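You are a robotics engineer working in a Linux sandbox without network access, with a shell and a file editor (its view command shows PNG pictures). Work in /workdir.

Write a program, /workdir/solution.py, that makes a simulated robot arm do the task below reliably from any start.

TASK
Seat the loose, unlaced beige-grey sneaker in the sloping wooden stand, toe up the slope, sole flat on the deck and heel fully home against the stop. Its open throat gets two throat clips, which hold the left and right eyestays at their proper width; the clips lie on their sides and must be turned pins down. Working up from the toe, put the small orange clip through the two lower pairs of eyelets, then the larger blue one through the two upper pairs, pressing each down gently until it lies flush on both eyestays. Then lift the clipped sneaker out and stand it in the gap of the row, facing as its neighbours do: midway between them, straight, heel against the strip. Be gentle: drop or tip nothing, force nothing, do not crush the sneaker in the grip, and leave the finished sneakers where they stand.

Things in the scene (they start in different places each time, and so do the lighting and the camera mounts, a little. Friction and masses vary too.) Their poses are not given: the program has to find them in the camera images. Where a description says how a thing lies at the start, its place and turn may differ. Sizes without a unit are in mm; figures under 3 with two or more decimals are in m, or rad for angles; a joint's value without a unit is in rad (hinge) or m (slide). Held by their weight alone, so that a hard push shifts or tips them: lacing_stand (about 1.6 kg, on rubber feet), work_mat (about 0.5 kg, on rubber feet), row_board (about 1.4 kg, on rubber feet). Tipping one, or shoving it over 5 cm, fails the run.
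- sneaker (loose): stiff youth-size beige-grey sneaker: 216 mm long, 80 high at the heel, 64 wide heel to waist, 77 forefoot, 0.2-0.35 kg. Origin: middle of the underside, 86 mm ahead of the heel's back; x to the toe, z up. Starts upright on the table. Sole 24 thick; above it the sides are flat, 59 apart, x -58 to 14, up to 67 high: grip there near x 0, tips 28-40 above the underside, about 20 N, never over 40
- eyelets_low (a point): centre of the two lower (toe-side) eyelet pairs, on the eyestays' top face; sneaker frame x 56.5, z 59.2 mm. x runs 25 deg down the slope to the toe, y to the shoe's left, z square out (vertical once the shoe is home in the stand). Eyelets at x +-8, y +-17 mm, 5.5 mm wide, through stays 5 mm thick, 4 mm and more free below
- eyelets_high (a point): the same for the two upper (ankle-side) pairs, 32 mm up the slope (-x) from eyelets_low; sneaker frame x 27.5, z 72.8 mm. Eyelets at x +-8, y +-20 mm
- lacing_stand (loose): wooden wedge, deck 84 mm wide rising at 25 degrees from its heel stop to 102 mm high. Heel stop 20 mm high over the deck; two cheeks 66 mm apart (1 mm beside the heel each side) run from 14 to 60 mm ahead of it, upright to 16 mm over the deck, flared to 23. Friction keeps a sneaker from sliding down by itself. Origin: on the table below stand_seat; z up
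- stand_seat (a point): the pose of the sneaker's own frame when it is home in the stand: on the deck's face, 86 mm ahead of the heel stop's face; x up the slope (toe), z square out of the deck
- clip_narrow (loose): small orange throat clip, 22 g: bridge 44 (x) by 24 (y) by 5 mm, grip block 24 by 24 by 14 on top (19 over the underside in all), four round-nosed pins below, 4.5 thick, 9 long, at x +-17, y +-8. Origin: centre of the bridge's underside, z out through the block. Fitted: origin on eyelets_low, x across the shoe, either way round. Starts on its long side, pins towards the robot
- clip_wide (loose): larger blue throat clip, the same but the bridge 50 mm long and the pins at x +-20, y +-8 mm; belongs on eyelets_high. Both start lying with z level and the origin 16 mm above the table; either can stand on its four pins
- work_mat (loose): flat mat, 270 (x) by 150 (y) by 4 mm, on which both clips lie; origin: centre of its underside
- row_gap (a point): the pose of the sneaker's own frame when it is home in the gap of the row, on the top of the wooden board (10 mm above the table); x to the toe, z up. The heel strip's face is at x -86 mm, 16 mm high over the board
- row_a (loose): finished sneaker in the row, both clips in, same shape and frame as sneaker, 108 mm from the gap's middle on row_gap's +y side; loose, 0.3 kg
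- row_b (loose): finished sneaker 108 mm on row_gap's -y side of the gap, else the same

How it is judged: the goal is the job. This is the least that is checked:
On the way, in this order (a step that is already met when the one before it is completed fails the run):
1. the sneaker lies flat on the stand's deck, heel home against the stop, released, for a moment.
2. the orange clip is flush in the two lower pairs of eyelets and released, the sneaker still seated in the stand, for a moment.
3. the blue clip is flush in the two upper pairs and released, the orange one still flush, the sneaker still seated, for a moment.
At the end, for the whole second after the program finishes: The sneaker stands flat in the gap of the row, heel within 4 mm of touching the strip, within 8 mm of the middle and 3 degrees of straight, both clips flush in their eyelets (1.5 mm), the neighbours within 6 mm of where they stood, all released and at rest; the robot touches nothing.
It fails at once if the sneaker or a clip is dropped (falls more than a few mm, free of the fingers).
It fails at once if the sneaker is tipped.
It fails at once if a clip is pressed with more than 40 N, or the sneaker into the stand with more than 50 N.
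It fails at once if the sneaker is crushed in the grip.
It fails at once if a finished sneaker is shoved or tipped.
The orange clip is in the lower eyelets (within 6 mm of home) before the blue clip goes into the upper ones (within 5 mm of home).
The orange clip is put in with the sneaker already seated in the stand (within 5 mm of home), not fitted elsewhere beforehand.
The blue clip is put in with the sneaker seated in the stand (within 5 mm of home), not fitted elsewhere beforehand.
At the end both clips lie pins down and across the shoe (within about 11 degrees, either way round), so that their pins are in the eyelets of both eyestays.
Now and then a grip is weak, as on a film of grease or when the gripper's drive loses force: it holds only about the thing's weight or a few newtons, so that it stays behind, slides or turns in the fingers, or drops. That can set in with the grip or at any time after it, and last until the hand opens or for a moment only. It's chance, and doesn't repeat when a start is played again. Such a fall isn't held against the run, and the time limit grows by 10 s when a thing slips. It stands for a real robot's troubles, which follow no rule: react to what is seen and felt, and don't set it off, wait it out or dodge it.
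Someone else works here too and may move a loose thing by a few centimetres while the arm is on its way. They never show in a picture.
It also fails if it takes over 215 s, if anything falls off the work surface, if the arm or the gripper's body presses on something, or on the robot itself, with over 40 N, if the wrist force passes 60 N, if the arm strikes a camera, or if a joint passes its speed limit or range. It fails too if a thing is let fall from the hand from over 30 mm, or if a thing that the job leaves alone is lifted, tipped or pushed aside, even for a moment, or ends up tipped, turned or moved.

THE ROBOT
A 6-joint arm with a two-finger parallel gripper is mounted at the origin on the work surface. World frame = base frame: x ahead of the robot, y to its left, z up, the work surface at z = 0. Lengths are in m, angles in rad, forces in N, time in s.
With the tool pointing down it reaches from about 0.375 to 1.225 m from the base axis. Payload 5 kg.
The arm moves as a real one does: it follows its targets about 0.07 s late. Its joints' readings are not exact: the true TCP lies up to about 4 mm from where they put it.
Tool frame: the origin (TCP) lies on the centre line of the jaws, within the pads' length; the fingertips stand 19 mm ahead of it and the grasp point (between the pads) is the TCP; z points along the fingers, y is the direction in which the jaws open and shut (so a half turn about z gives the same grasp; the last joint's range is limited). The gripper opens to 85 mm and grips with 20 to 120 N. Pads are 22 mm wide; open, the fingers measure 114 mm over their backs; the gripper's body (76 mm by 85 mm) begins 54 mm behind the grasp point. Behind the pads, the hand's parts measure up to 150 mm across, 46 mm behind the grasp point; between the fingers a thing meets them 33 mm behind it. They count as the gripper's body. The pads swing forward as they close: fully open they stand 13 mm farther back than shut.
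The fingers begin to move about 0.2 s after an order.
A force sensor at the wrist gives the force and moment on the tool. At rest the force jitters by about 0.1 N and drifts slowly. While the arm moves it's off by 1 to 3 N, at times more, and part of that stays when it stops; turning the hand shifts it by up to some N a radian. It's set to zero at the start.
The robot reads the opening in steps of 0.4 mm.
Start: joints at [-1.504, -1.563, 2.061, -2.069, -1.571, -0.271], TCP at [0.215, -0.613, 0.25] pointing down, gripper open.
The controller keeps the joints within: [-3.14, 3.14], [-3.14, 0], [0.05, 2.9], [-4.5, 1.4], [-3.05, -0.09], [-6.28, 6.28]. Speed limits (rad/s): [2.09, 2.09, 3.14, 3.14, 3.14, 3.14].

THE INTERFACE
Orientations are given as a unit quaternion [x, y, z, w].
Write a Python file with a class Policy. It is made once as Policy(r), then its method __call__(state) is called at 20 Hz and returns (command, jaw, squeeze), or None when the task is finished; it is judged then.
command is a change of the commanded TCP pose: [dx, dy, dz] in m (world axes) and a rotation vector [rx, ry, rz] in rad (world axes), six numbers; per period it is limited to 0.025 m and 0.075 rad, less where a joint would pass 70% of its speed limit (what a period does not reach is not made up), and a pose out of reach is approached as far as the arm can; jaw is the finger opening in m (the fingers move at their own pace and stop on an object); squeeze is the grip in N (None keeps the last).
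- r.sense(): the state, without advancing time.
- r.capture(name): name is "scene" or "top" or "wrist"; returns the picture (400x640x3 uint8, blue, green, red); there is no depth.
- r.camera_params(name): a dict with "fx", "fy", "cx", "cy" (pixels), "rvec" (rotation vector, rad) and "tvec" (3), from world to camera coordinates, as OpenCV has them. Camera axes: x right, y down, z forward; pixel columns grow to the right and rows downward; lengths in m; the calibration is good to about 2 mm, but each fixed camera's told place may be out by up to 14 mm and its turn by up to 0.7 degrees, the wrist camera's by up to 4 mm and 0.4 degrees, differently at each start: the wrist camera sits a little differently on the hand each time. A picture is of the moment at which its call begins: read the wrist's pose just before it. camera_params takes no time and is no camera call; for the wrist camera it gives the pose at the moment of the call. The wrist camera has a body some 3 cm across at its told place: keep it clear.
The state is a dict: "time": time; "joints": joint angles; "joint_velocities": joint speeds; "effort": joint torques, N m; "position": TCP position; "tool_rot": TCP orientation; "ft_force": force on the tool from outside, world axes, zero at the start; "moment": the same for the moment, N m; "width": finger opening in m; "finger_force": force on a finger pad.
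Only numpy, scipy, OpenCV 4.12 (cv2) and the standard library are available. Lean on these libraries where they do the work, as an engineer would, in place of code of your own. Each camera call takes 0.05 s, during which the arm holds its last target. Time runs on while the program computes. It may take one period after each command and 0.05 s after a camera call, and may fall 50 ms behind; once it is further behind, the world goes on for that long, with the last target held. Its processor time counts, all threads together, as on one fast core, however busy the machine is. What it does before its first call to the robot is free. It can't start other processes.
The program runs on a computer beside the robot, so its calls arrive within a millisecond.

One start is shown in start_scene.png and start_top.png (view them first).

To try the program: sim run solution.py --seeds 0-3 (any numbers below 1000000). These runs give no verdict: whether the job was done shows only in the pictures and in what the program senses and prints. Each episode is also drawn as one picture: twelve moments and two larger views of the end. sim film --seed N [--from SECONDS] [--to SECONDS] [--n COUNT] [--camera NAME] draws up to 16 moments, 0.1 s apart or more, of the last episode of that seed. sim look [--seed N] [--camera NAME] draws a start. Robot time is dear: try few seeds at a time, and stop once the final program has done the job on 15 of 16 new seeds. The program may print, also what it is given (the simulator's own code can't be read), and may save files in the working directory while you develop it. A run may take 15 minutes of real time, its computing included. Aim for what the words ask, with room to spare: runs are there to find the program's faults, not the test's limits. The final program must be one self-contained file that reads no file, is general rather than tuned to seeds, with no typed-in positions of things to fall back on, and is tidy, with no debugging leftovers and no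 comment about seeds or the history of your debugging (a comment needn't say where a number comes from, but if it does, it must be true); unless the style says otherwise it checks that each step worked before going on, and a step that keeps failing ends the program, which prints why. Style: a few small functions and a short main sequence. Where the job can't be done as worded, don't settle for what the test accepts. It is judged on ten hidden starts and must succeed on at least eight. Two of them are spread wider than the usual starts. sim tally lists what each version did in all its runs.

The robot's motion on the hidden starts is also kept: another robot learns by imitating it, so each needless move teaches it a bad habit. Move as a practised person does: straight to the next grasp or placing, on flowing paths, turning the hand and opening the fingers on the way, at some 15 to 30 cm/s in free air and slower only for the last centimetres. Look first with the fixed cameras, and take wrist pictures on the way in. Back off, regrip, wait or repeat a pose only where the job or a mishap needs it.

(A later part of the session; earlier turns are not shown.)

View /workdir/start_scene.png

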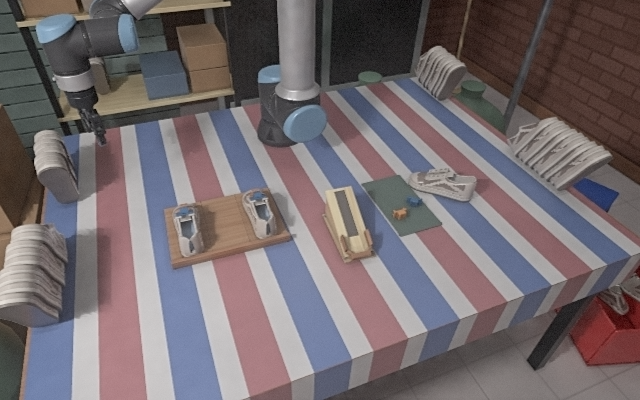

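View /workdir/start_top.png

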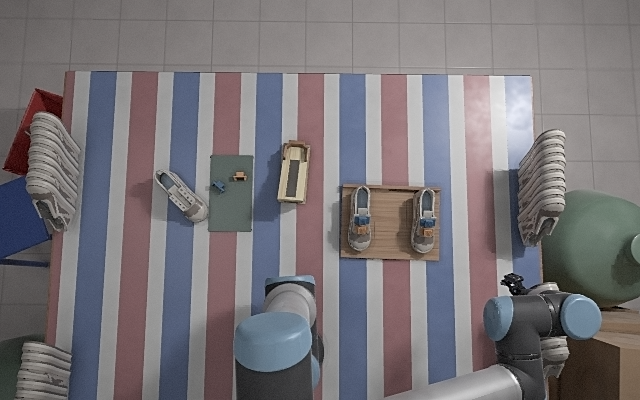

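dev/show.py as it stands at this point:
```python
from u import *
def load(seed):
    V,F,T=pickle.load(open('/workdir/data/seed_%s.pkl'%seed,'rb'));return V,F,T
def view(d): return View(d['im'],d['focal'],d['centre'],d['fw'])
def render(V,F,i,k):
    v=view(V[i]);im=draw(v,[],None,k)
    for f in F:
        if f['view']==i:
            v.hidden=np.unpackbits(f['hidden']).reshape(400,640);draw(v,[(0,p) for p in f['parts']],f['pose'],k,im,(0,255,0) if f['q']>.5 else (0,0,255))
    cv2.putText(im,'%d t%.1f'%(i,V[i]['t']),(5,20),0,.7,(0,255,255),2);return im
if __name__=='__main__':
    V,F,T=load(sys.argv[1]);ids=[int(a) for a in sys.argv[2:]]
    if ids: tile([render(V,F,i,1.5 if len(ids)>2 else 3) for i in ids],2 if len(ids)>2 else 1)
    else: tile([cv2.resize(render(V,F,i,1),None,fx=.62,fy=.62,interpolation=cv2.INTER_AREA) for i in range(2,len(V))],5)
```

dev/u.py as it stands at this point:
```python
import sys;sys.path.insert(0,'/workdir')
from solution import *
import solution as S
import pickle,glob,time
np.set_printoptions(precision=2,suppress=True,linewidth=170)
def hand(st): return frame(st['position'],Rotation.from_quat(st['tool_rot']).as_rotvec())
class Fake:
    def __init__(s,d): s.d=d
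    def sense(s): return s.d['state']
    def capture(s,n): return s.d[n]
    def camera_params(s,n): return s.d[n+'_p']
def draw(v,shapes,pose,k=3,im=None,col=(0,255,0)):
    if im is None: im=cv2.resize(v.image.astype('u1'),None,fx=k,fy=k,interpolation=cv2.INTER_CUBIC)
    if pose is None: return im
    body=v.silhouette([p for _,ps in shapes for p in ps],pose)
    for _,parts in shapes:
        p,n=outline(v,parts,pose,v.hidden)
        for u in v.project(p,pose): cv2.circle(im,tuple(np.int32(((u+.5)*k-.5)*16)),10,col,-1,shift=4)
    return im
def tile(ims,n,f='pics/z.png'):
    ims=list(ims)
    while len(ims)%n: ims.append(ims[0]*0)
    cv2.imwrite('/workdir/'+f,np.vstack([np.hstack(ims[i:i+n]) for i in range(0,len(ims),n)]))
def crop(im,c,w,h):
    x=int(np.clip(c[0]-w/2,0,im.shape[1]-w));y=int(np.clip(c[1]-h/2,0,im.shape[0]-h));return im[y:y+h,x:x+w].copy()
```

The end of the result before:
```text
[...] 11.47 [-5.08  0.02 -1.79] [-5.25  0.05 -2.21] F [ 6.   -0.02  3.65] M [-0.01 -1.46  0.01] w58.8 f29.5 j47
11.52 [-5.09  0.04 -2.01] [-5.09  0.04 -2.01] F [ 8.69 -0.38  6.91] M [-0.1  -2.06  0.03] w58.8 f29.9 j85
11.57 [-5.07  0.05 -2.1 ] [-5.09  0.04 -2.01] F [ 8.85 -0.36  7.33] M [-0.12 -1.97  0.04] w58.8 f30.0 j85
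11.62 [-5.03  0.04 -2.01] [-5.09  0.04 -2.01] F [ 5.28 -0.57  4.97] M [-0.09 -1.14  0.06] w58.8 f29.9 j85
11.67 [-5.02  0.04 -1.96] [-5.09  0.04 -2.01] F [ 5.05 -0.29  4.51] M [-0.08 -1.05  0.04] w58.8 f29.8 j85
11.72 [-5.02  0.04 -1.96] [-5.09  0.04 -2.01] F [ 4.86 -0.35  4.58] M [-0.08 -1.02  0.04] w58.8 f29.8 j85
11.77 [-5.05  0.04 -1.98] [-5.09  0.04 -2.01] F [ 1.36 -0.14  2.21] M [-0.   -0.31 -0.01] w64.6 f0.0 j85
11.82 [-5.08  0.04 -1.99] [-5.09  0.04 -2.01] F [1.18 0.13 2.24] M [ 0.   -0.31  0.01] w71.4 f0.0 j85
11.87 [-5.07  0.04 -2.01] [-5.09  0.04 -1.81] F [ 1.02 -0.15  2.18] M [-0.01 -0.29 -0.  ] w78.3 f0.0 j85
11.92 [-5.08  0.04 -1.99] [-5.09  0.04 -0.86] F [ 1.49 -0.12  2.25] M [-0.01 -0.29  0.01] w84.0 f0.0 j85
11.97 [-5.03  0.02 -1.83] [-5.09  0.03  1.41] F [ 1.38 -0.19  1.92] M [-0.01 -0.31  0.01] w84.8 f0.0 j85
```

```bash
cd /workdir/dev && python3 - <<'E'
from show import *
V,F,T=load('5')
tile([cv2.resize(V[i]['im'],None,fx=1.5,fy=1.5) for i in (0,5,8,9,15,21)],2)
E
```

View /workdir/pics/z.png

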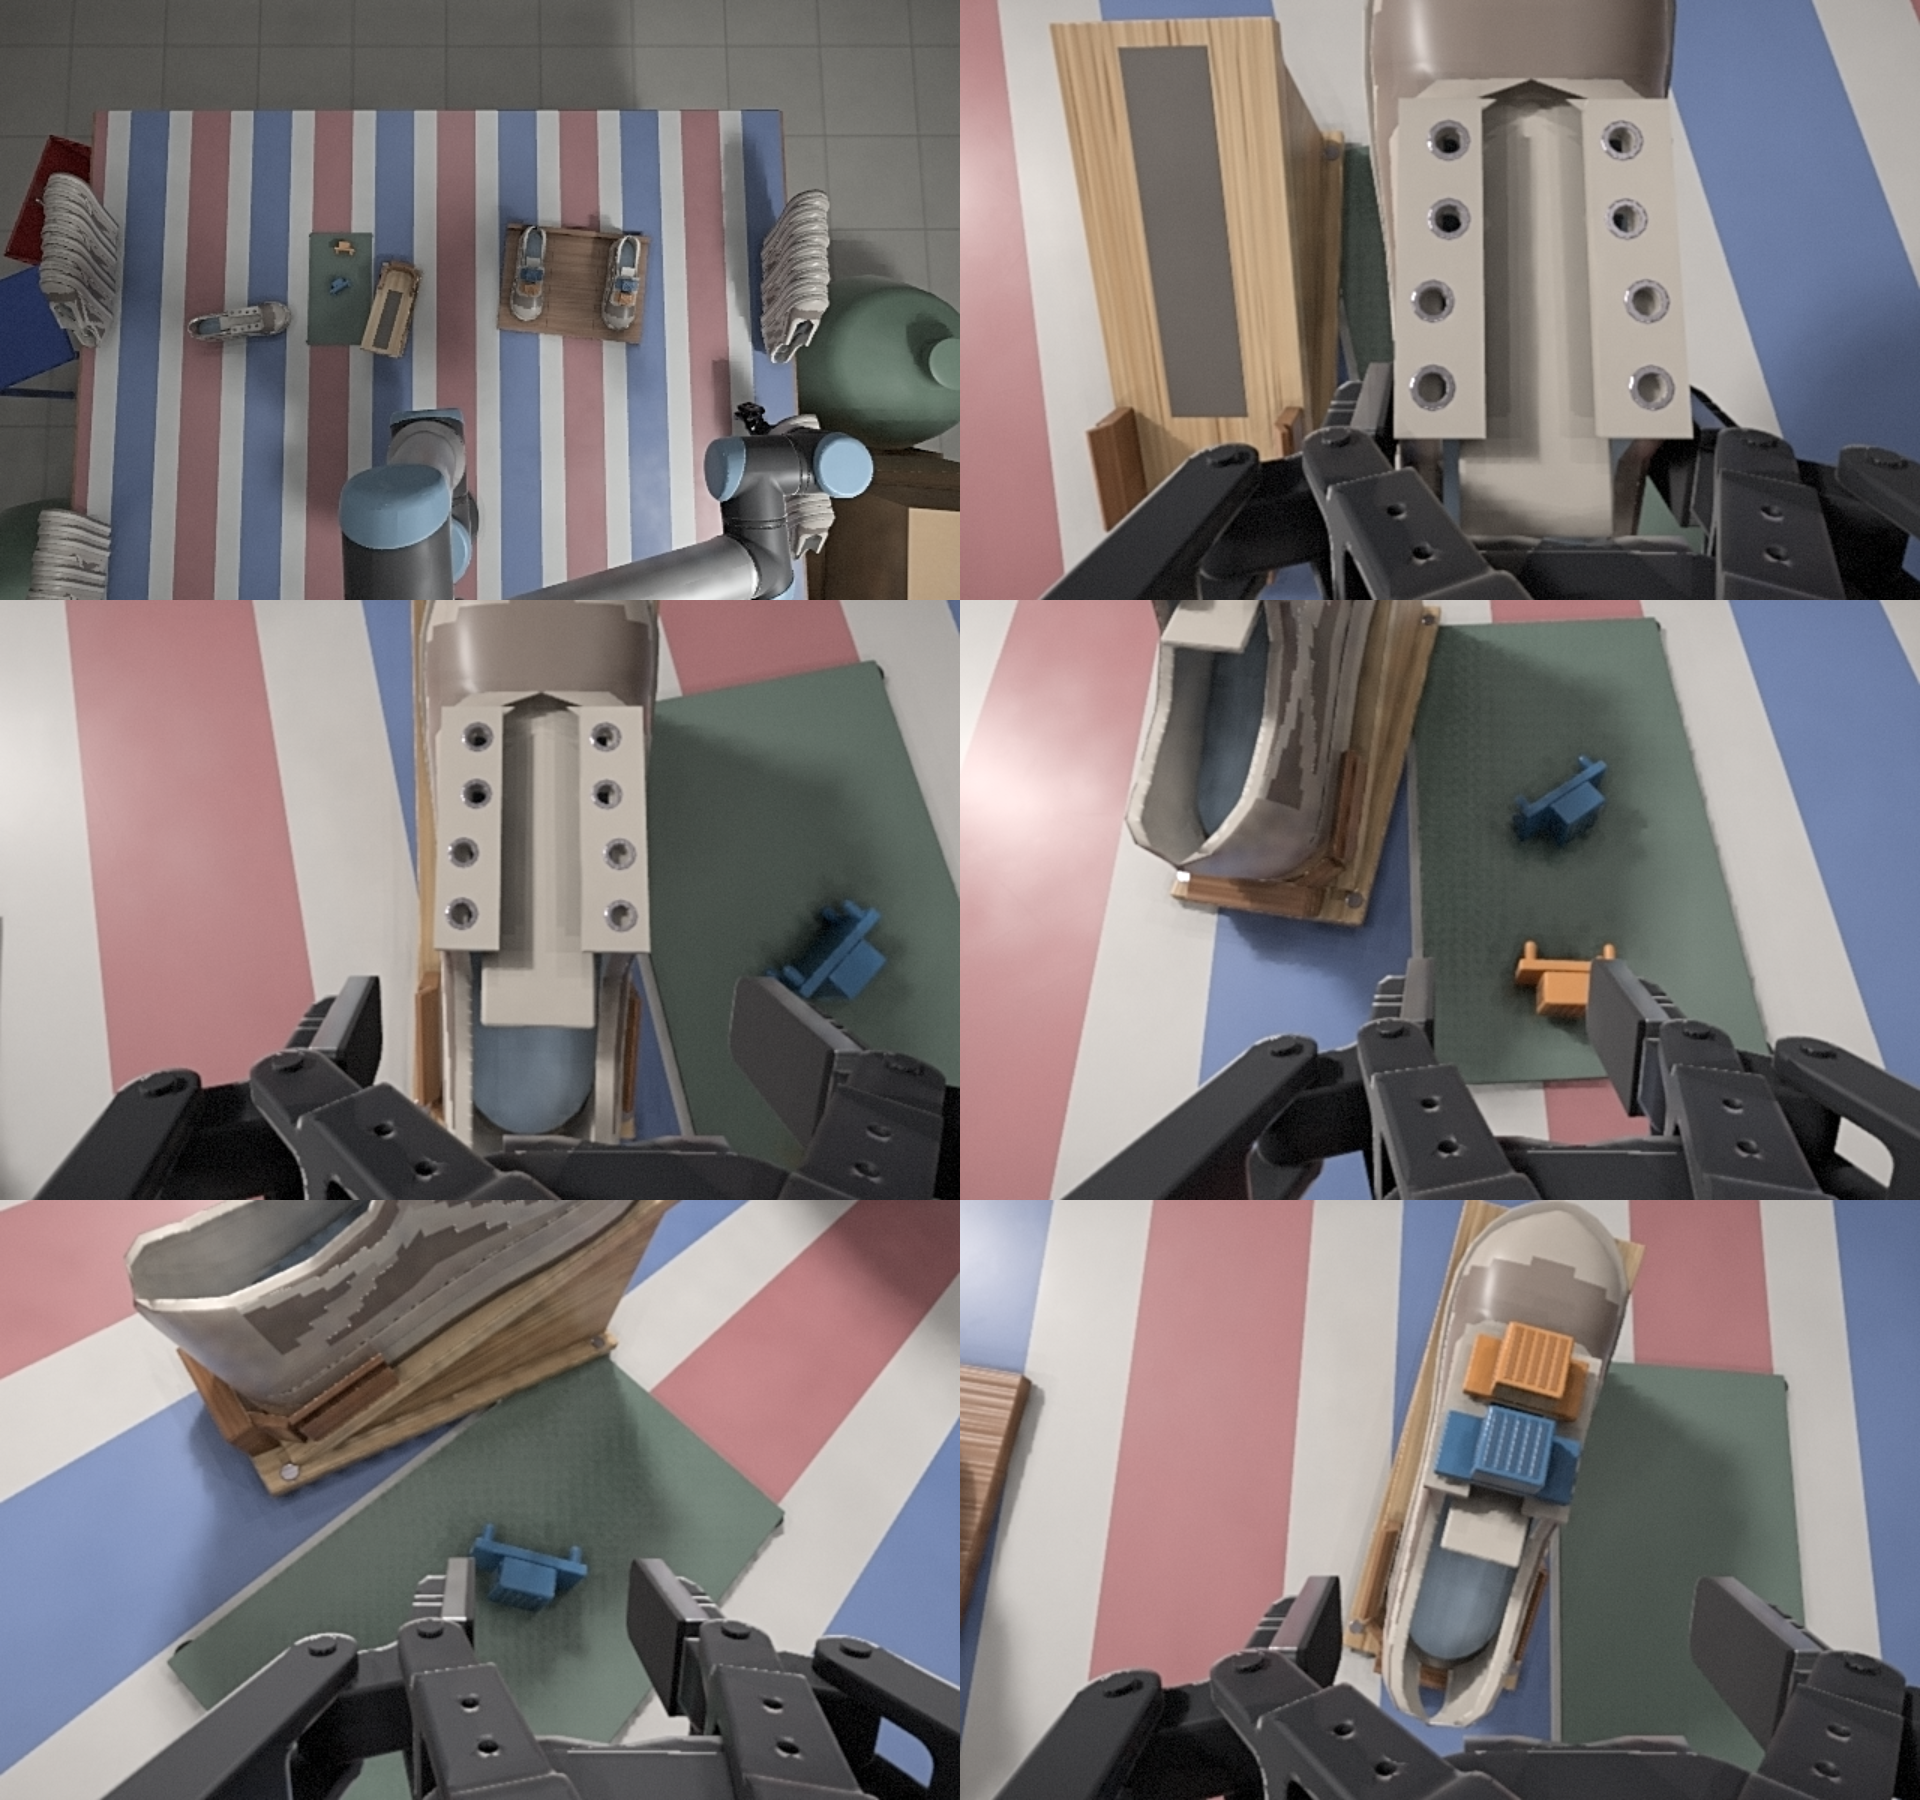

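```bash
cd /workdir/dev && cat > t14.py <<'E'
from show import *
import re
np.set_printoptions(precision=1,suppress=True,linewidth=200)
def d(a,b):
    e=inv(a)@b; return np.r_[e[:3,3]/MM,rotation(e)/DEG]
stays=THROATS[0].shapes[1]
clips=THROATS[2].shapes
M={'clips':clips,'both':clips+[stays],'stays':[stays]+[(None,p) for _,p in clips]}
for seed in ['1','2','3','4','5','6','7']:
    V,F,T=load(seed);log=open('/workdir/data/log_%s.txt'%seed).read()
    print('seed',seed);fitted=0;ref=None
    for line in log.splitlines():
        m=re.match(r'\s*([\d.]+)  (track|held) sneaker v(\d+)',line)
        if not m: continue
        i=int(m[3]);fs=[f for f in F if f['view']==i and len(f['parts'])>=2 and 'darkness' not in f['tests'] and len(f['parts'][0])!=4-2*(0) or False]
        fs=[f for f in F if f['view']==i and len(f['parts'])>=2 and 'darkness' not in f['tests'] and len(f['parts'])<4]
        if not fs: continue
        f=max(fs,key=lambda f:f['q']);v=view(V[i]);v.hidden=np.unpackbits(f['hidden']).reshape(400,640)
        n=sum(np.mean(cv2.blur(v.level(c.colour),(3,3))[tuple(np.int32(v.project(apply(c.home,np.array([[0,0,.019]])),f['pose'])[0][::-1]).clip(0,(399,639)))])>.4 for c in CLIPS)
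        if m[2]=='track':
            p=squared_up(f['pose']);out=[]
            for sh in ([THROATS[n].shapes] if n<2 else M.values()):
                r,q=fit(v,sh,p,upright(p),RESTING*(1,1,2,10,10,1));out.append('%s q%.2f'%(d(p,r),q))
            print(' ',m[1],'track',n,*out)
        elif n==2:
            h=V[i]['hand'];p=h@inv(SNEAKER_GRASP.hand);out=[]
            for sh in M.values():
                r,q=fit(v,sh,p,h@turn(x=90*DEG),GRIPPED,(4,3,2));out.append('%s q%.2f'%(d(p,r),q))
            print(' ',m[1],'held ',n,*out)
        else:
            h=V[i]['hand'];p=h@inv(SNEAKER_GRASP.hand)
            r,q=fit(v,THROATS[0].shapes,p,h@turn(x=90*DEG),GRIPPED,(4,3,2));print(' ',m[1],'held ',n,d(p,r),'q%.2f'%q)
E
python3 t14.py
```

```text
seed 1
  31.12 track 0 [ 3.   0.7 -2.5  0.6 -0.1 -0.5] q0.46
  33.58 track 2 [-1.5  1.1  3.7  0.2  1.7 -0.4] q0.72 [-2.2  0.8  5.8 -0.3  2.4 -0.3] q0.70 [ 1.  -0.1  1.7 -0.6 -0.2  0. ] q0.63
  33.77 track 2 [-1.8 -0.2  2.6 -0.5  2.1 -0.1] q0.70 [-1.7  0.6  3.3 -0.   2.1 -0.3] q0.72 [ 0.   0.2  1.6 -0.2  0.9 -0.1] q0.65
  33.98 track 2 [-1.6 -0.5  1.5 -0.5  1.9  0.2] q0.66 [-1.1  0.   3.4 -0.3  1.8 -0. ] q0.73 [ 0.2  0.4  2.1 -0.1  0.8 -0.1] q0.62
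  34.38 track 2 [-1.5 -1.8  2.1 -1.6  1.8  0.3] q0.78 [-0.8  0.2  4.1 -0.4  1.5 -0.1] q0.80 [ 0.4  1.4  2.3  0.6  0.5 -0.5] q0.64
  36.02 held  2 [-1.2 -0.   3.1 -0.1  1.1 -0.3] q0.80 [-0.7 -0.4  2.7 -0.3  0.7 -0.1] q0.71 [ 0.1  0.4  2.1  0.3  0.1 -0.3] q0.80
  37.27 held  2 [ 0.5  0.3  2.6  0.2  0.3 -0.2] q0.86 [ 0.2  0.5  2.9  0.4  0.5 -0.3] q0.68 [-0.2 -0.3  2.2 -0.1  0.2 -0.1] q0.92
  37.62 held  2 [ 0.5  0.2  2.5  0.1  0.3 -0.3] q0.90 [ 0.3  0.4  2.7  0.3  0.5 -0.3] q0.68 [-0.1 -0.3  1.9 -0.1  0.1 -0.1] q0.91
  38.08 held  2 [ 0.5  0.1  2.3  0.1  0.3 -0.3] q0.88 [ 0.2  0.3  2.7  0.2  0.5 -0.3] q0.71 [-0.1 -0.3  1.9 -0.1  0.1 -0.1] q0.96
  41.23 track 1 [ 0.6 -4.5  1.5 -4.2 -0.2  1.4] q0.45
seed 2
  4.87 track 0 [-0.6 -1.3  0.8 -1.3  0.6  0.2] q0.63
  5.32 track 0 [-1.  -0.   1.  -0.1  1.1 -0.1] q0.91
  7.07 held  0 [-0.4  0.3  1.4  0.1  0.6 -0.1] q0.84
  8.67 held  0 [-0.4  0.4  1.5  0.1  0.6 -0.1] q0.89
  9.02 held  0 [-0.3  0.4  1.4  0.1  0.5 -0.1] q0.89
  9.52 held  0 [-0.2  0.5  1.4  0.2  0.4 -0.1] q0.89
  12.37 track 0 [-1.1 -0.4  0.7 -0.4  1.3  0. ] q0.94
  18.22 track 0 [-0.2  0.1  0.1  0.2  0.3 -0. ] q0.96
  18.52 track 0 [-0.2  0.3  0.1  0.4  0.4 -0. ] q0.93
  27.07 track 1 [ 0.1 -0.1  0.  -0.1 -0.1  0. ] q0.91
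  27.37 track 1 [ 0.1  0.2 -0.1  0.2 -0.   0. ] q0.88
  32.92 track 2 [-0.3  0.3  0.3  0.2  0.3 -0.1] q0.84 [-0.  -0.5  0.4 -0.3  0.1 -0. ] q0.72 [-1.5  5.8 -5.7  4.6  0.2 -1.3] q0.73
  33.32 track 2 [-0.2  0.6  0.2  0.5  0.2 -0.1] q0.87 [-0.5 -1.   1.3 -0.8  0.5 -0. ] q0.76 [-0.1  0.   0.3  0.2  0.2 -0.2] q0.88
  34.97 held  2 [-0.6 -0.   1.9 -0.2  0.6  0.1] q0.92 [-0.2 -0.2  1.6 -0.3  0.3  0.2] q0.81 [-0.1  0.4  1.5  0.2  0.4 -0.1] q0.90
  36.37 held  2 [ 0.3  0.1  1.2 -0.1  0.5 -0. ] q0.85 [-0.8 -0.   2.8 -0.4  1.5 -0. ] q0.79 [-0.8  0.1  1.7 -0.1  0.9 -0.1] q0.90
  36.82 held  2 [0.4 0.6 1.1 0.  0.4 0. ] q0.85 [-0.9 -0.3  2.9 -0.6  1.6  0.2] q0.67 [-1.1  0.1  2.  -0.1  1.2 -0.2] q0.94
  39.37 held  2 [ 0.5  0.5 -1.8  0.2  0.2  0.3] q0.42 [-1.6  0.3  1.5 -0.4  2.  -0.2] q0.29 [ 0.3 -0.2 -2.1 -0.6 -0.9 -0.3] q0.69
  39.67 held  2 [ 0.1  0.6 -1.7  0.1  0.6  0.1] q0.46 [-3.6  0.9  3.5  0.2  3.9  0. ] q0.31 [-4.3  0.1  2.1 -0.1  4.7 -0.1] q0.90
  40.12 held  2 [-0.5  0.4 -0.9  0.1  1.2  0.2] q0.38 [-2.6 -0.1  1.3 -0.5  3.   0.2] q0.30 [-4.4 -0.   2.2 -0.2  4.8 -0.1] q0.91
  42.47 held  2 [ 1.6  0.5 -1.4 -0.1 -0.7 -0.2] q0.22 [-0.8  0.7  0.6  0.4  1.1  0.4] q0.19 [-3.2 -0.  -0.1 -0.2  2.4 -0.3] q0.63
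  42.77 held  2 [ 0.8  0.1  0.8 -0.3  0.1  0. ] q0.26 [ 0.3  0.4  1.7 -0.   0.5  0.2] q0.28 [-0.9 -0.3 -1.3 -0.8 -0.3 -0.6] q0.57
  43.22 held  2 [ 1.1  0.5 -0.9 -0.1 -0.3 -0.2] q0.32 [-2.1  0.4  1.3  0.2  2.   0.5] q0.21 [-3.8 -0.1  0.8 -0.3  3.1 -0.2] q0.64
  46.17 track 2 [ 0.5  0.9 -0.4  0.8 -0.6 -0.1] q0.85 [-1.3 -0.2  2.5 -0.3  0.8 -0.1] q0.76 [-3.9 -4.7  2.2 -3.6  2.3  0.7] q0.82
seed 3
  35.35 track 2 [ 0.4  0.8 -0.3  0.2  0.3  0.1] q0.81 [-0.3  0.1  0.9 -0.   0.4  0.1] q0.74 [-1.  -1.  -1.6 -0.6  2.2 -0.3] q0.60
  37.80 track 2 [-0.6  2.6  1.   1.4  1.2 -0.3] q0.81 [-0.3  0.8  1.1  0.1  1.  -0.1] q0.76 [-4.1 -1.3 -8.3  0.6  2.7  2.3] q0.67
  38.20 track 2 [-0.4  1.8 -0.3  0.9  1.  -0.2] q0.83 [ 0.1  1.3  0.9  0.4  0.8 -0.3] q0.77 [ 0.4  1.1  1.8  0.2  0.5 -0.1] q0.77
  39.85 held  2 [ 0.3 -0.7  2.5  0.2  0.2  0.2] q0.84 [-0.   0.8  4.1  0.7  0.7 -0.2] q0.79 [ 0.3  0.7  3.   0.6  0.2 -0.2] q0.90
  41.40 held  2 [ 1.  -0.5  3.3  0.   0.1  0. ] q0.86 [ 0.1  0.8  4.4  0.8  0.8 -0.1] q0.74 [-1.1  0.2  0.7 -0.1  1.5 -0.1] q0.65
  41.75 held  2 [1.  0.5 3.  0.2 0.1 0.1] q0.84 [-0.  -0.2  4.8 -0.3  1.   0.1] q0.73 [-0.7 -0.4  3.1 -0.3  1.1 -0.1] q0.72
  42.20 held  2 [0.8 0.5 3.2 0.2 0.2 0.1] q0.86 [-0.4  0.   5.1 -0.2  1.3  0.1] q0.78 [-0.8 -0.3  3.3 -0.4  1.2 -0.2] q0.66
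  45.40 track 2 [ 0.7  0.2  0.   0.2 -0.6  0.1] q0.84 [ 0.3  1.4  2.3  0.3 -0.2 -0.6] q0.70 [-0.7  0.9  0.9  0.  -0.  -0.5] q0.85
seed 4
  40.20 track 2 [ 0.4  0.6 -0.5  0.1  0.   0. ] q0.82 [-1.1  0.1  1.7 -0.   0.1  0.3] q0.78 [-2.1 -1.4 -0.9 -1.3  2.  -0.5] q0.65
  42.65 track 2 [ 0.4  2.1  0.5  1.   0.1 -0.2] q0.85 [-0.2 -0.7  1.9 -0.9  0.5  0.1] q0.70 [-3.4 -1.9 -9.4 -0.2  0.4 -0.4] q0.86
  43.05 track 2 [ 0.3  1.9  0.6  0.9  0.2 -0.2] q0.89 [-0.6  0.8  2.3  0.1  0.9  0.1] q0.69 [-4.3 -2.1  2.6 -1.7  3.5  0.8] q0.64
  44.70 held  2 [-0.6  1.   2.5  0.4  0.8 -0.1] q0.84 [-1.   0.7  3.1  0.2  1.2  0. ] q0.77 [-0.7  0.6  1.8  0.5  0.7  0.2] q0.90
  46.15 held  2 [-0.1  0.8  1.8  0.4  0.7  0.2] q0.83 [-0.7  0.2  2.7  0.1  1.2  0.4] q0.80 [-1.7  0.2  2.8  0.1  1.7  0.1] q0.83
  46.45 held  2 [-0.   1.1  1.7  0.4  0.6  0. ] q0.87 [-0.7  0.1  2.6 -0.2  1.2  0.2] q0.69 [-1.2  0.4  2.   0.3  1.1  0.1] q0.87
  46.90 held  2 [0.  1.1 1.7 0.5 0.6 0.1] q0.88 [-0.5  0.   2.5 -0.3  1.   0.3] q0.71 [-1.4  0.3  2.3  0.2  1.4  0.2] q0.70
  49.90 track 2 [ 0.4  1.4  0.1  1.  -0.4 -0.3] q0.88 [-0.6  2.7  2.4  1.4  0.5 -0.8] q0.62 [-2.1  0.5  2.3 -0.5  1.3 -0.3] q0.87
seed 5
  5.31 track 0 [ 0.  -0.1 -0.1 -0.1 -0.1  0. ] q0.85
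  5.71 track 0 [-0.3  0.5  0.4  0.3  0.4 -0.2] q0.93
  7.46 held  0 [-0.1  0.5  0.2  0.3  0.1 -0.2] q0.94
  9.36 held  0 [-0.2  0.4 -0.3  0.2  0.1 -0.2] q0.77
  9.66 held  0 [-0.3  0.3 -0.2  0.2  0.2 -0.1] q0.79
  10.16 held  0 [-0.3  0.3 -0.1  0.1  0.2 -0.2] q0.77
  13.06 track 0 [-0.5 -3.1 -0.1 -2.8  0.5  0.7] q0.93
  18.26 track 0 [-0.6 -2.2  0.9 -2.6  0.2  0.5] q0.96
  18.56 track 0 [-0.5 -2.1  0.8 -2.7  0.1  0.5] q0.95
  27.26 track 1 [-0.4 -3.2  1.8 -3.1 -0.2 -0.2] q0.85
  27.56 track 1 [-0.5 -2.8  1.3 -2.9 -0.  -0.5] q0.88
  32.76 track 2 [ 0.1 -1.2  0.1 -0.9 -0.1  0.3] q0.75 [-0.5 -1.8  0.5 -2.2  0.4 -0.3] q0.71 [-3.1  3.6 -7.8  1.5  2.8 -2.5] q0.74
  33.16 track 2 [-0.1 -1.4 -0.2 -1.1  0.1  0.2] q0.70 [-0.8 -2.2  1.9 -2.3  0.7 -0.4] q0.71 [-4.4 -2.1  3.3 -1.9  5.4 -0.6] q0.79
  34.81 held  2 [-0.7 -0.1 -0.2 -1.1  0.7 -0.4] q0.78 [-1.2 -1.2  0.9 -2.1  1.3 -0.5] q0.77 [ 0.7 -0.4 -2.8 -0.4 -1.  -0.2] q0.85
  36.51 held  2 [-0.5 -0.2 -0.1 -1.   0.9 -0.1] q0.64 [-0.6 -1.1  0.3 -1.7  1.  -0.2] q0.74 [ 0.3 -0.6 -2.4 -0.4 -0.5 -0.1] q0.72
  36.71 held  2 [-0.6  0.1 -0.  -0.8  0.9 -0.1] q0.63 [-0.6 -1.   0.2 -1.6  0.9 -0.1] q0.72 [ 0.7 -0.7 -2.8 -0.4 -0.9 -0. ] q0.74
  37.01 held  2 [-0.4  0.7 -0.3 -0.5  0.7 -0.3] q0.76 [-0.6 -1.1  0.3 -1.7  0.9 -0.1] q0.70 [ 0.4 -0.7 -2.5 -0.4 -0.6  0. ] q0.74
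  37.46 held  2 [-0.5  0.5 -0.1 -0.5  0.8 -0.2] q0.74 [-0.5 -1.   0.  -1.5  0.8 -0.1] q0.67 [ 0.6 -0.6 -2.5 -0.5 -0.8 -0.2] q0.70
  40.31 track 2 [ 0.  -0.6 -0.  -0.4  0.   0.1] q0.89 [-0.8  2.5  1.6  1.6  0.7 -0.5] q0.82 [-1.1  4.4 -1.   2.7  0.2 -0.2] q0.65
seed 6
  37.14 track 2 [ 0.1  0.2 -0.2  0.2 -0.1 -0.1] q0.80 [-0.9 -1.8  1.8 -1.2  0.8  0.2] q0.73 [-4.5  1.1 -4.6  1.1  1.5  0.4] q0.80
  37.54 track 2 [-0.1  1.1  0.   0.8  0.1 -0.2] q0.83 [-0.8 -1.7  1.4 -1.3  0.7  0.2] q0.64 [ 0.6 -1.4  0.1 -0.7 -0.9  0.3] q0.87
  39.19 held  2 [-0.7  0.1  1.7 -0.2  0.9 -0.2] q0.85 [-1.  -0.1  2.6 -0.5  1.3 -0.1] q0.84 [-1.  -0.2  1.5 -0.2  1.1  0. ] q0.87
  40.79 held  2 [-0.3 -0.3  1.5 -0.3  1.1  0. ] q0.82 [-1.1 -0.1  2.8 -0.4  1.8 -0.1] q0.74 [-1.7 -0.2  2.2 -0.3  1.9 -0.1] q0.84
  41.09 held  2 [-0.3 -0.1  1.7 -0.2  1.1  0. ] q0.85 [-0.9  0.1  2.7 -0.2  1.6 -0.1] q0.76 [-1.2 -0.3  1.5 -0.3  1.4 -0. ] q0.88
  41.54 held  2 [-0.2  0.1  1.6 -0.1  1.  -0.1] q0.89 [-0.9  0.1  2.7 -0.2  1.6 -0.1] q0.81 [-1.5 -0.3  1.9 -0.3  1.8 -0.1] q0.90
  44.54 track 2 [ 0.7 -0.5 -0.6 -0.4 -0.7  0.1] q0.85 [-0.2 -1.5  0.3 -1.1 -0.   0.4] q0.76 [ 0.6  0.9 -2.8  1.6 -1.7 -0.1] q0.59
seed 7
  38.59 track 2 [-0.8  1.1  0.5  0.9  0.7 -0.2] q0.80 [-1.2 -0.5  2.1 -0.3  1.2 -0.1] q0.71 [-0.1  0.4 -4.1  0.3 -0.7  0.6] q0.61
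  39.04 track 2 [-0.5  0.9  0.9  0.7  0.6 -0.2] q0.80 [-1.1 -0.   2.1 -0.2  1.1 -0.3] q0.70 [-0.1 -2.9 -0.4 -1.8  1.5  0.7] q0.43
  40.69 held  2 [-1.   0.2  2.7 -0.2  1.4 -0.2] q0.93 [-1.1 -0.2  2.7 -0.5  1.4 -0.2] q0.75 [-0.7 -0.1  2.1 -0.1  0.8 -0.2] q0.82
  42.09 held  2 [-0.5  0.2  2.6 -0.1  1.2 -0. ] q0.88 [-1.2 -0.2  3.5 -0.6  1.8 -0.1] q0.75 [-1.7 -0.2  2.9 -0.3  2.  -0.2] q0.61
  42.39 held  2 [-0.6  0.3  2.8 -0.1  1.3 -0.1] q0.83 [-1.4 -0.5  3.7 -0.9  1.9 -0. ] q0.71 [-1.5 -0.2  2.7 -0.3  1.6 -0.3] q0.67
  42.84 held  2 [-0.6  0.3  2.8 -0.1  1.3 -0.1] q0.83 [-1.3 -0.5  3.7 -0.9  1.9 -0. ] q0.76 [-1.8 -0.3  2.9 -0.5  2.  -0.3] q0.61
  45.74 track 2 [ 0.3 -0.4 -0.3 -0.3 -0.3  0.1] q0.90 [ 0.1 -1.  -1.  -0.8 -0.3  0.1] q0.73 [ 1.2  1.3 -4.   2.1 -2.1 -0.3] q0.73
```

```bash
cd /workdir && grep -h "peaks" data/log_*.txt; grep -h "press (0, 0, -1)" data/log_*.txt; cat dev/t8.py; sim tally | tail -30
```

```text
  peaks (forces smoothed over 0.04 s; joint_speed as a share of its limit): {'wrist_N': 16.45, 'joint_speed': 0.51}
  peaks (forces smoothed over 0.04 s; joint_speed as a share of its limit): {'wrist_N': 40.9, 'joint_speed': 0.58}; upsets: ['sneaker was moved 19 mm at 4.6 s']
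  peaks (forces smoothed over 0.04 s; joint_speed as a share of its limit): {'wrist_N': 18.39, 'joint_speed': 0.57}; upsets: ['sneaker was moved 25 mm at 4.8 s']
  peaks (forces smoothed over 0.04 s; joint_speed as a share of its limit): {'wrist_N': 13.7, 'joint_speed': 0.46}
  peaks (forces smoothed over 0.04 s; joint_speed as a share of its limit): {'wrist_N': 10.53, 'joint_speed': 0.51}
  peaks (forces smoothed over 0.04 s; joint_speed as a share of its limit): {'wrist_N': 30.04, 'joint_speed': 0.57}
  peaks (forces smoothed over 0.04 s; joint_speed as a share of its limit): {'wrist_N': 18.73, 'joint_speed': 0.6}
    12.53  press (0, 0, -1) True moved [-0.2  0.  -3. ] F [ 8.2 -1.5  6.4] lag [-0.1  0.1 -0.3]
    21.73  press (0, 0, -1) True moved [  0.   -0.1 -11.3] F [-0.4 -2.   7.3] lag [ 0.   0.1 -0.6]
    30.32  press (0, 0, -1) True moved [  0.1   0.3 -10.1] F [-0.6  0.8  5.2] lag [-0.  -0.1 -0.6]
    40.38  press (0, 0, -1) True moved [ 0.2  0.1 -4.4] F [ 6.8 -4.8 15.7] lag [-0.2  0.  -0.4]
    11.52  press (0, 0, -1) True moved [-0.2  0.  -2.1] F [ 8.6 -0.3  7. ] lag [-0.2  0.  -0.2]
    20.67  press (0, 0, -1) True moved [  0.    0.  -10.9] F [-0.2 -0.3  7.3] lag [-0.   0.  -0.6]
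    29.72  press (0, 0, -1) True moved [ -0.1  -0.6 -11.3] F [-1.  -2.5  8.1] lag [ 0.   0.2 -0.5]
    45.32  press (0, 0, -1) True moved [-0.8  0.2 -5.8] F [ 2.8 -1.8  9.5] lag [ 0.1 -0.1 -0.8]
    13.10  press (0, 0, -1) True moved [-0.2  0.1 -3.2] F [ 9.2 -1.8  8.3] lag [-0.1  0.1 -0.3]
    18.70  press (0, 0, -1) True moved [ 0.1  0.  -2.8] F [-4.3 -0.2 10.5] lag [-0.  -0.  -0.6]
    26.35  press (0, 0, -1) True moved [  0.    0.  -11.9] F [-1.5  0.9  9.7] lag [ 0.  -0.  -0.6]
    34.55  press (0, 0, -1) True moved [-0.1  0.4 -9.8] F [-2.   1.2 11.7] lag [-0.  -0.1 -0.5]
    44.55  press (0, 0, -1) True moved [-0.4  0.2 -4.5] F [ 3.3 -1.8  9.5] lag [-0.  -0.1 -0.3]
    11.56  press (0, 0, -1) True moved [-0.2  0.  -3.4] F [10.1 -0.2  9. ] lag [-0.2 -0.  -0.2]
    17.11  press (0, 0, -1) True moved [ 0.2  0.  -4.5] F [ 2.  -0.1  6.6] lag [-0.1  0.  -0.7]
    22.68  press (0, 0, -1) True moved [ 0.2  0.  -4.6] F [2.  0.1 7.2] lag [-0.2  0.  -0.5]
    31.35  press (0, 0, -1) True moved [ -0.1   0.2 -11.2] F [-0.8 -0.1 12.1] lag [ 0.  -0.1 -0.5]
    39.40  press (0, 0, -1) True moved [-0.3  0.3 -9.9] F [-1.6  2.3  6. ] lag [ 0.  -0.1 -0.6]
    49.05  press (0, 0, -1) True moved [ 0.1 -0.  -3.5] F [ 8.4 -2.4  9.6] lag [-0.5  0.2 -0.1]
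    12.21  press (0, 0, -1) True moved [-0.1 -0.2 -1. ] F [ 6.4 -1.4  6.1] lag [-0.1  0.1 -0.2]
    20.66  press (0, 0, -1) True moved [ -0.    0.1 -10.4] F [-0.6  0.5  7.6] lag [ 0.  -0.1 -0.5]
    29.56  press (0, 0, -1) True moved [ 0.   0.6 -9.5] F [-0.1  2.8  5.9] lag [-0.  -0.3 -0.5]
    39.46  press (0, 0, -1) True moved [ 0.1  0.1 -1.7] F [10.1  0.5  6.4] lag [-0.5  0.1  0. ]
    11.89  press (0, 0, -1) True moved [-0.1  0.1 -3.1] F [ 8.5 -1.5  6.8] lag [-0.1  0.  -0.3]
    20.99  press (0, 0, -1) True moved [ -0.1   0.  -11. ] F [-1.8 -1.1  9.5] lag [ 0.   0.  -0.6]
    26.54  press (0, 0, -1) True moved [ 0.1  0.  -2.8] F [-10.   -1.   21.4] lag [-0.1 -0.  -0.7]
    33.94  press (0, 0, -1) True moved [ -0.3  -0.  -11.3] F [-1.8  0.6  7.1] lag [ 0.1  0.  -0.5]
    43.69  press (0, 0, -1) True moved [ 0.2  0.  -3.1] F [ 9.6 -2.9  9.4] lag [-0.3  0.1 -0.1]
    12.24  press (0, 0, -1) True moved [-0.1  0.  -3.1] F [ 9.1 -0.9  7.2] lag [-0.1  0.  -0.2]
    16.94  press (0, 0, -1) True moved [ 0.2  0.  -2.6] F [-7.9 -1.2 17.4] lag [-0.1 -0.  -0.5]
    25.19  press (0, 0, -1) True moved [ -0.    0.  -11.1] F [-0.7 -0.7  5.8] lag [ 0.1  0.  -0.5]
    35.39  press (0, 0, -1) True moved [ -0.2   0.4 -10.8] F [-1.4  0.5 10.1] lag [ 0.  -0.1 -0.6]
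    44.89  press (0, 0, -1) True moved [ 0.2  0.  -2.4] F [12.  -0.5 10.1] lag [-0.6  0.1  0.1]
from u import *
out=[];os=S.search
def sp(*a):
    r=os(*a);print('%.2f'%r[1],end=' ');return r
S.search=sp
for f in sorted(glob.glob('data/start_*')):
    d=pickle.load(open(f,'rb'));j=Job(Fake(d));t=time.time();j.survey();t1=time.time();j.arm.calibrate();v=capture(j.robot,'top')
    print('t',round(t1-t,2),round(time.time()-t1,2),np.array([heading(j.clips[i][:3,2])/DEG for i in(0,1)]),j.arm.mount[:3,3]/MM)
    im=draw(v,STAND.shapes,j.seat,4);draw(v,NEIGHBOURS.shapes,j.gap,4,im);draw(v,THROATS[0].shapes,j.sneaker,4,im)
    for i in(0,1): draw(v,CLIPS[i].model.shapes,j.clips[i],4,im)
    out.append(np.hstack([crop(im,v.project(np.zeros((1,3)),P)[0]*4,w,240) for P,w in((j.sneaker@shift(.03,0,.05),240),(j.seat@shift(.04),150),(j.gap@shift(.04,.108,.06),150),(j.clips[0],110),(j.clips[1],110))]))
tile(out,2)
version 1, dev/grab.py: 14 runs, on seeds 0-13; peak wrist force 0 N, highest fall 0 mm, largest shift of a thing to be left alone 0 mm
version 2, dev/survey.py: 1 runs, on seeds 1; peak wrist force 4 N, highest fall 0 mm, largest shift of a thing to be left alone 0 mm
version 3, dev/s2r.py: 1 runs, on seeds 1; peak wrist force 3 N, highest fall 0 mm, largest shift of a thing to be left alone 0 mm
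version 4, dev/dbg.py: 1 runs, on seeds 1; peak wrist force 17 N, highest fall 0 mm, largest shift of a thing to be left alone 0 mm
version 5, dev/dbg.py: 1 runs, on seeds 1; peak wrist force 5 N, highest fall 0 mm, largest shift of a thing to be left alone 0 mm
version 6, dev/dbg.py: 1 runs, on seeds 1; peak wrist force 5 N, highest fall 0 mm, largest shift of a thing to be left alone 0 mm
version 7, dev/dbg.py: 1 runs, on seeds 1; peak wrist force 23 N, highest fall 0 mm, largest shift of a thing to be left alone 0 mm
version 8, dev/dbg.py: 1 runs, on seeds 1; peak wrist force 16 N, highest fall 1 mm, largest shift of a thing to be left alone 0 mm
version 9, dev/dbg.py: 4 runs, on seeds 2-5; peak wrist force 60 N, highest fall 1 mm, largest shift of a thing to be left alone 0 mm
version 10, dev/dbg.py: 4 runs, on seeds 2,5-7; peak wrist force 62 N, highest fall 1 mm, largest shift of a thing to be left alone 0 mm
version 11, dev/dbg.py: 2 runs, on seeds 2,5; peak wrist force 41 N, highest fall 1 mm, largest shift of a thing to be left alone 0 mm
The program as it stands hasn't run.
```

```bash
cd /workdir && cat > dev/t15.py <<'E'
from u import *
for f in sorted(glob.glob('data/start_*')):
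    d=pickle.load(open(f,'rb'));j=Job(Fake(d));j.survey();j.sneaker=j.seat
    for clip in CLIPS:
        name=clip.model.name;pose=j.clips[name];out=[]
        for lean in (47,55,62,90):
            hand=pose@clip_grasp(clip,ON_SIDE,lean*DEG).hand
            way=[hand, hand @ shift(z=-0.04), shift(z=0.04) @ hand @ shift(z=-0.07)]
            c=dict(j.clips);j.clips={};a=j.clearance(way);j.clips=c
            out.append('%d: el%.2f cl%3.0f/%3.0f%s'%(lean,max(joints(p)[2] for p in way),j.clearance(way,name)/MM,a/MM,' ' if j.has_room(hand,clip,.02) else '*'))
        print(f[-4:],name[:4],'%5.0f'%(heading(pose[:3,2])/DEG),pose[:2,3],*out)
        del j.clips[name]
E
python3 dev/t15.py
```

```text
.pkl oran    12 [0.59 0.25] 47: el1.77 cl133/222  55: el1.85 cl133/219  62: el1.93 cl133/217  90: el2.23 cl115/207 
.pkl blue   120 [0.43 0.24] 47: el2.47 cl286/286  55: el2.49 cl286/286  62: el2.50 cl286/286  90: el2.52 cl234/234 
.pkl oran   -36 [0.59 0.24] 47: el1.96 cl 47/ 71  55: el2.02 cl 47/ 90  62: el2.07 cl 47/105  90: el2.26 cl 36/159 
.pkl blue    36 [0.5 0.2] 47: el1.98 cl172/172  55: el2.06 cl169/169  62: el2.13 cl167/167  90: el2.41 cl156/156 
.pkl oran    36 [0.43 0.26] 47: el2.05 cl  9/256* 55: el2.12 cl 14/253* 62: el2.19 cl 18/251* 90: el2.48 cl 32/239 
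.pkl blue  -108 [0.54 0.23] 47: el2.59 cl 66/ 66  55: el2.56 cl 97/ 97  62: el2.53 cl118/118  90: el2.38 cl192/192 
.pkl oran    -0 [0.65 0.24] 47: el1.65 cl189/233  55: el1.74 cl189/231  62: el1.81 cl189/228  90: el2.12 cl153/219 
.pkl blue    48 [0.45 0.25] 47: el2.05 cl240/240  55: el2.12 cl240/240  62: el2.18 cl236/236  90: el2.45 cl176/176 
.pkl oran    12 [0.58 0.21] 47: el1.82 cl 61/ 67  55: el1.90 cl 61/ 64  62: el1.97 cl 61/ 62  90: el2.27 cl 52/ 52 
.pkl blue   132 [0.49 0.22] 47: el2.51 cl 87/ 87  55: el2.51 cl 83/ 83  62: el2.51 cl 80/ 80  90: el2.45 cl 64/ 64 
.pkl oran    -0 [0.63 0.22] 47: el1.72 cl 67/ 67  55: el1.81 cl 63/ 63  62: el1.88 cl 59/ 59  90: el2.18 cl 41/ 41 
.pkl blue    36 [0.54 0.23] 47: el1.89 cl 67/ 67  55: el1.97 cl 64/ 64  62: el2.04 cl 60/ 60  90: el2.33 cl 26/ 26 
.pkl oran    48 [0.51 0.27] 47: el1.93 cl 48/288  55: el2.01 cl 48/285  62: el2.08 cl 48/282  90: el2.35 cl 47/266 
.pkl blue  -168 [0.48 0.2 ] 47: el2.93 cl212/212* 55: el2.85 cl212/212* 62: el2.78 cl211/211* 90: el2.50 cl209/209 
.pkl oran   -24 [0.58 0.2 ] 47: el1.91 cl  8/  8* 55: el1.98 cl 17/ 17* 62: el2.04 cl 23/ 23  90: el2.28 cl 38/ 38 
.pkl blue    12 [0.49 0.24] 47: el1.97 cl106/106  55: el2.05 cl106/106  62: el2.12 cl106/106  90: el2.40 cl105/105 
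.pkl oran   -24 [0.55 0.19] 47: el1.97 cl 33/ 33  55: el2.04 cl 34/ 34  62: el2.10 cl 34/ 34  90: el2.34 cl 36/ 36 
.pkl blue    24 [0.45 0.23] 47: el2.05 cl 91/ 91  55: el2.13 cl 88/ 88  62: el2.19 cl 86/ 86  90: el2.48 cl 76/ 76 
.pkl oran    24 [0.51 0.23] 47: el1.92 cl 12/176* 55: el2.00 cl 21/173  62: el2.07 cl 26/169  90: el2.37 cl 45/155 
.pkl blue    12 [0.59 0.27] 47: el1.74 cl217/217  55: el1.83 cl214/214  62: el1.90 cl212/212  90: el2.20 cl202/202 
.pkl oran   -24 [0.56 0.24] 47: el1.93 cl 64/ 72  55: el2.00 cl 64/ 74  62: el2.05 cl 64/ 76  90: el2.28 cl 61/ 90 
.pkl blue  -108 [0.49 0.27] 47: el2.69 cl  0/  0* 55: el2.65 cl 16/ 16* 62: el2.61 cl 38/ 38  90: el2.43 cl120/120 
.pkl oran    24 [0.54 0.23] 47: el1.88 cl 54/202  55: el1.96 cl 54/199  62: el2.03 cl 54/196  90: el2.32 cl 53/183 
.pkl blue  -108 [0.48 0.19] 47: el2.70 cl  0/  0* 55: el2.68 cl 24/ 24  62: el2.65 cl 49/ 49  90: el2.51 cl129/129 
.pkl oran    24 [0.51 0.28] 47: el1.90 cl 13/ 95* 55: el1.98 cl 23/ 91  62: el2.05 cl 29/ 88  90: el2.34 cl 51/ 74 
.pkl blue   -24 [0.62 0.27] 47: el1.80 cl 84/ 84  55: el1.87 cl 84/ 84  62: el1.93 cl 83/ 83  90: el2.16 cl 80/ 80 
.pkl oran   -12 [0.6  0.24] 47: el1.80 cl 63/ 63  55: el1.87 cl 63/ 63  62: el1.94 cl 63/ 63  90: el2.21 cl 61/ 61 
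.pkl blue   108 [0.49 0.21] 47: el2.37 cl 62/ 62  55: el2.39 cl 62/ 62  62: el2.41 cl 57/ 57  90: el2.46 cl 31/ 31
```

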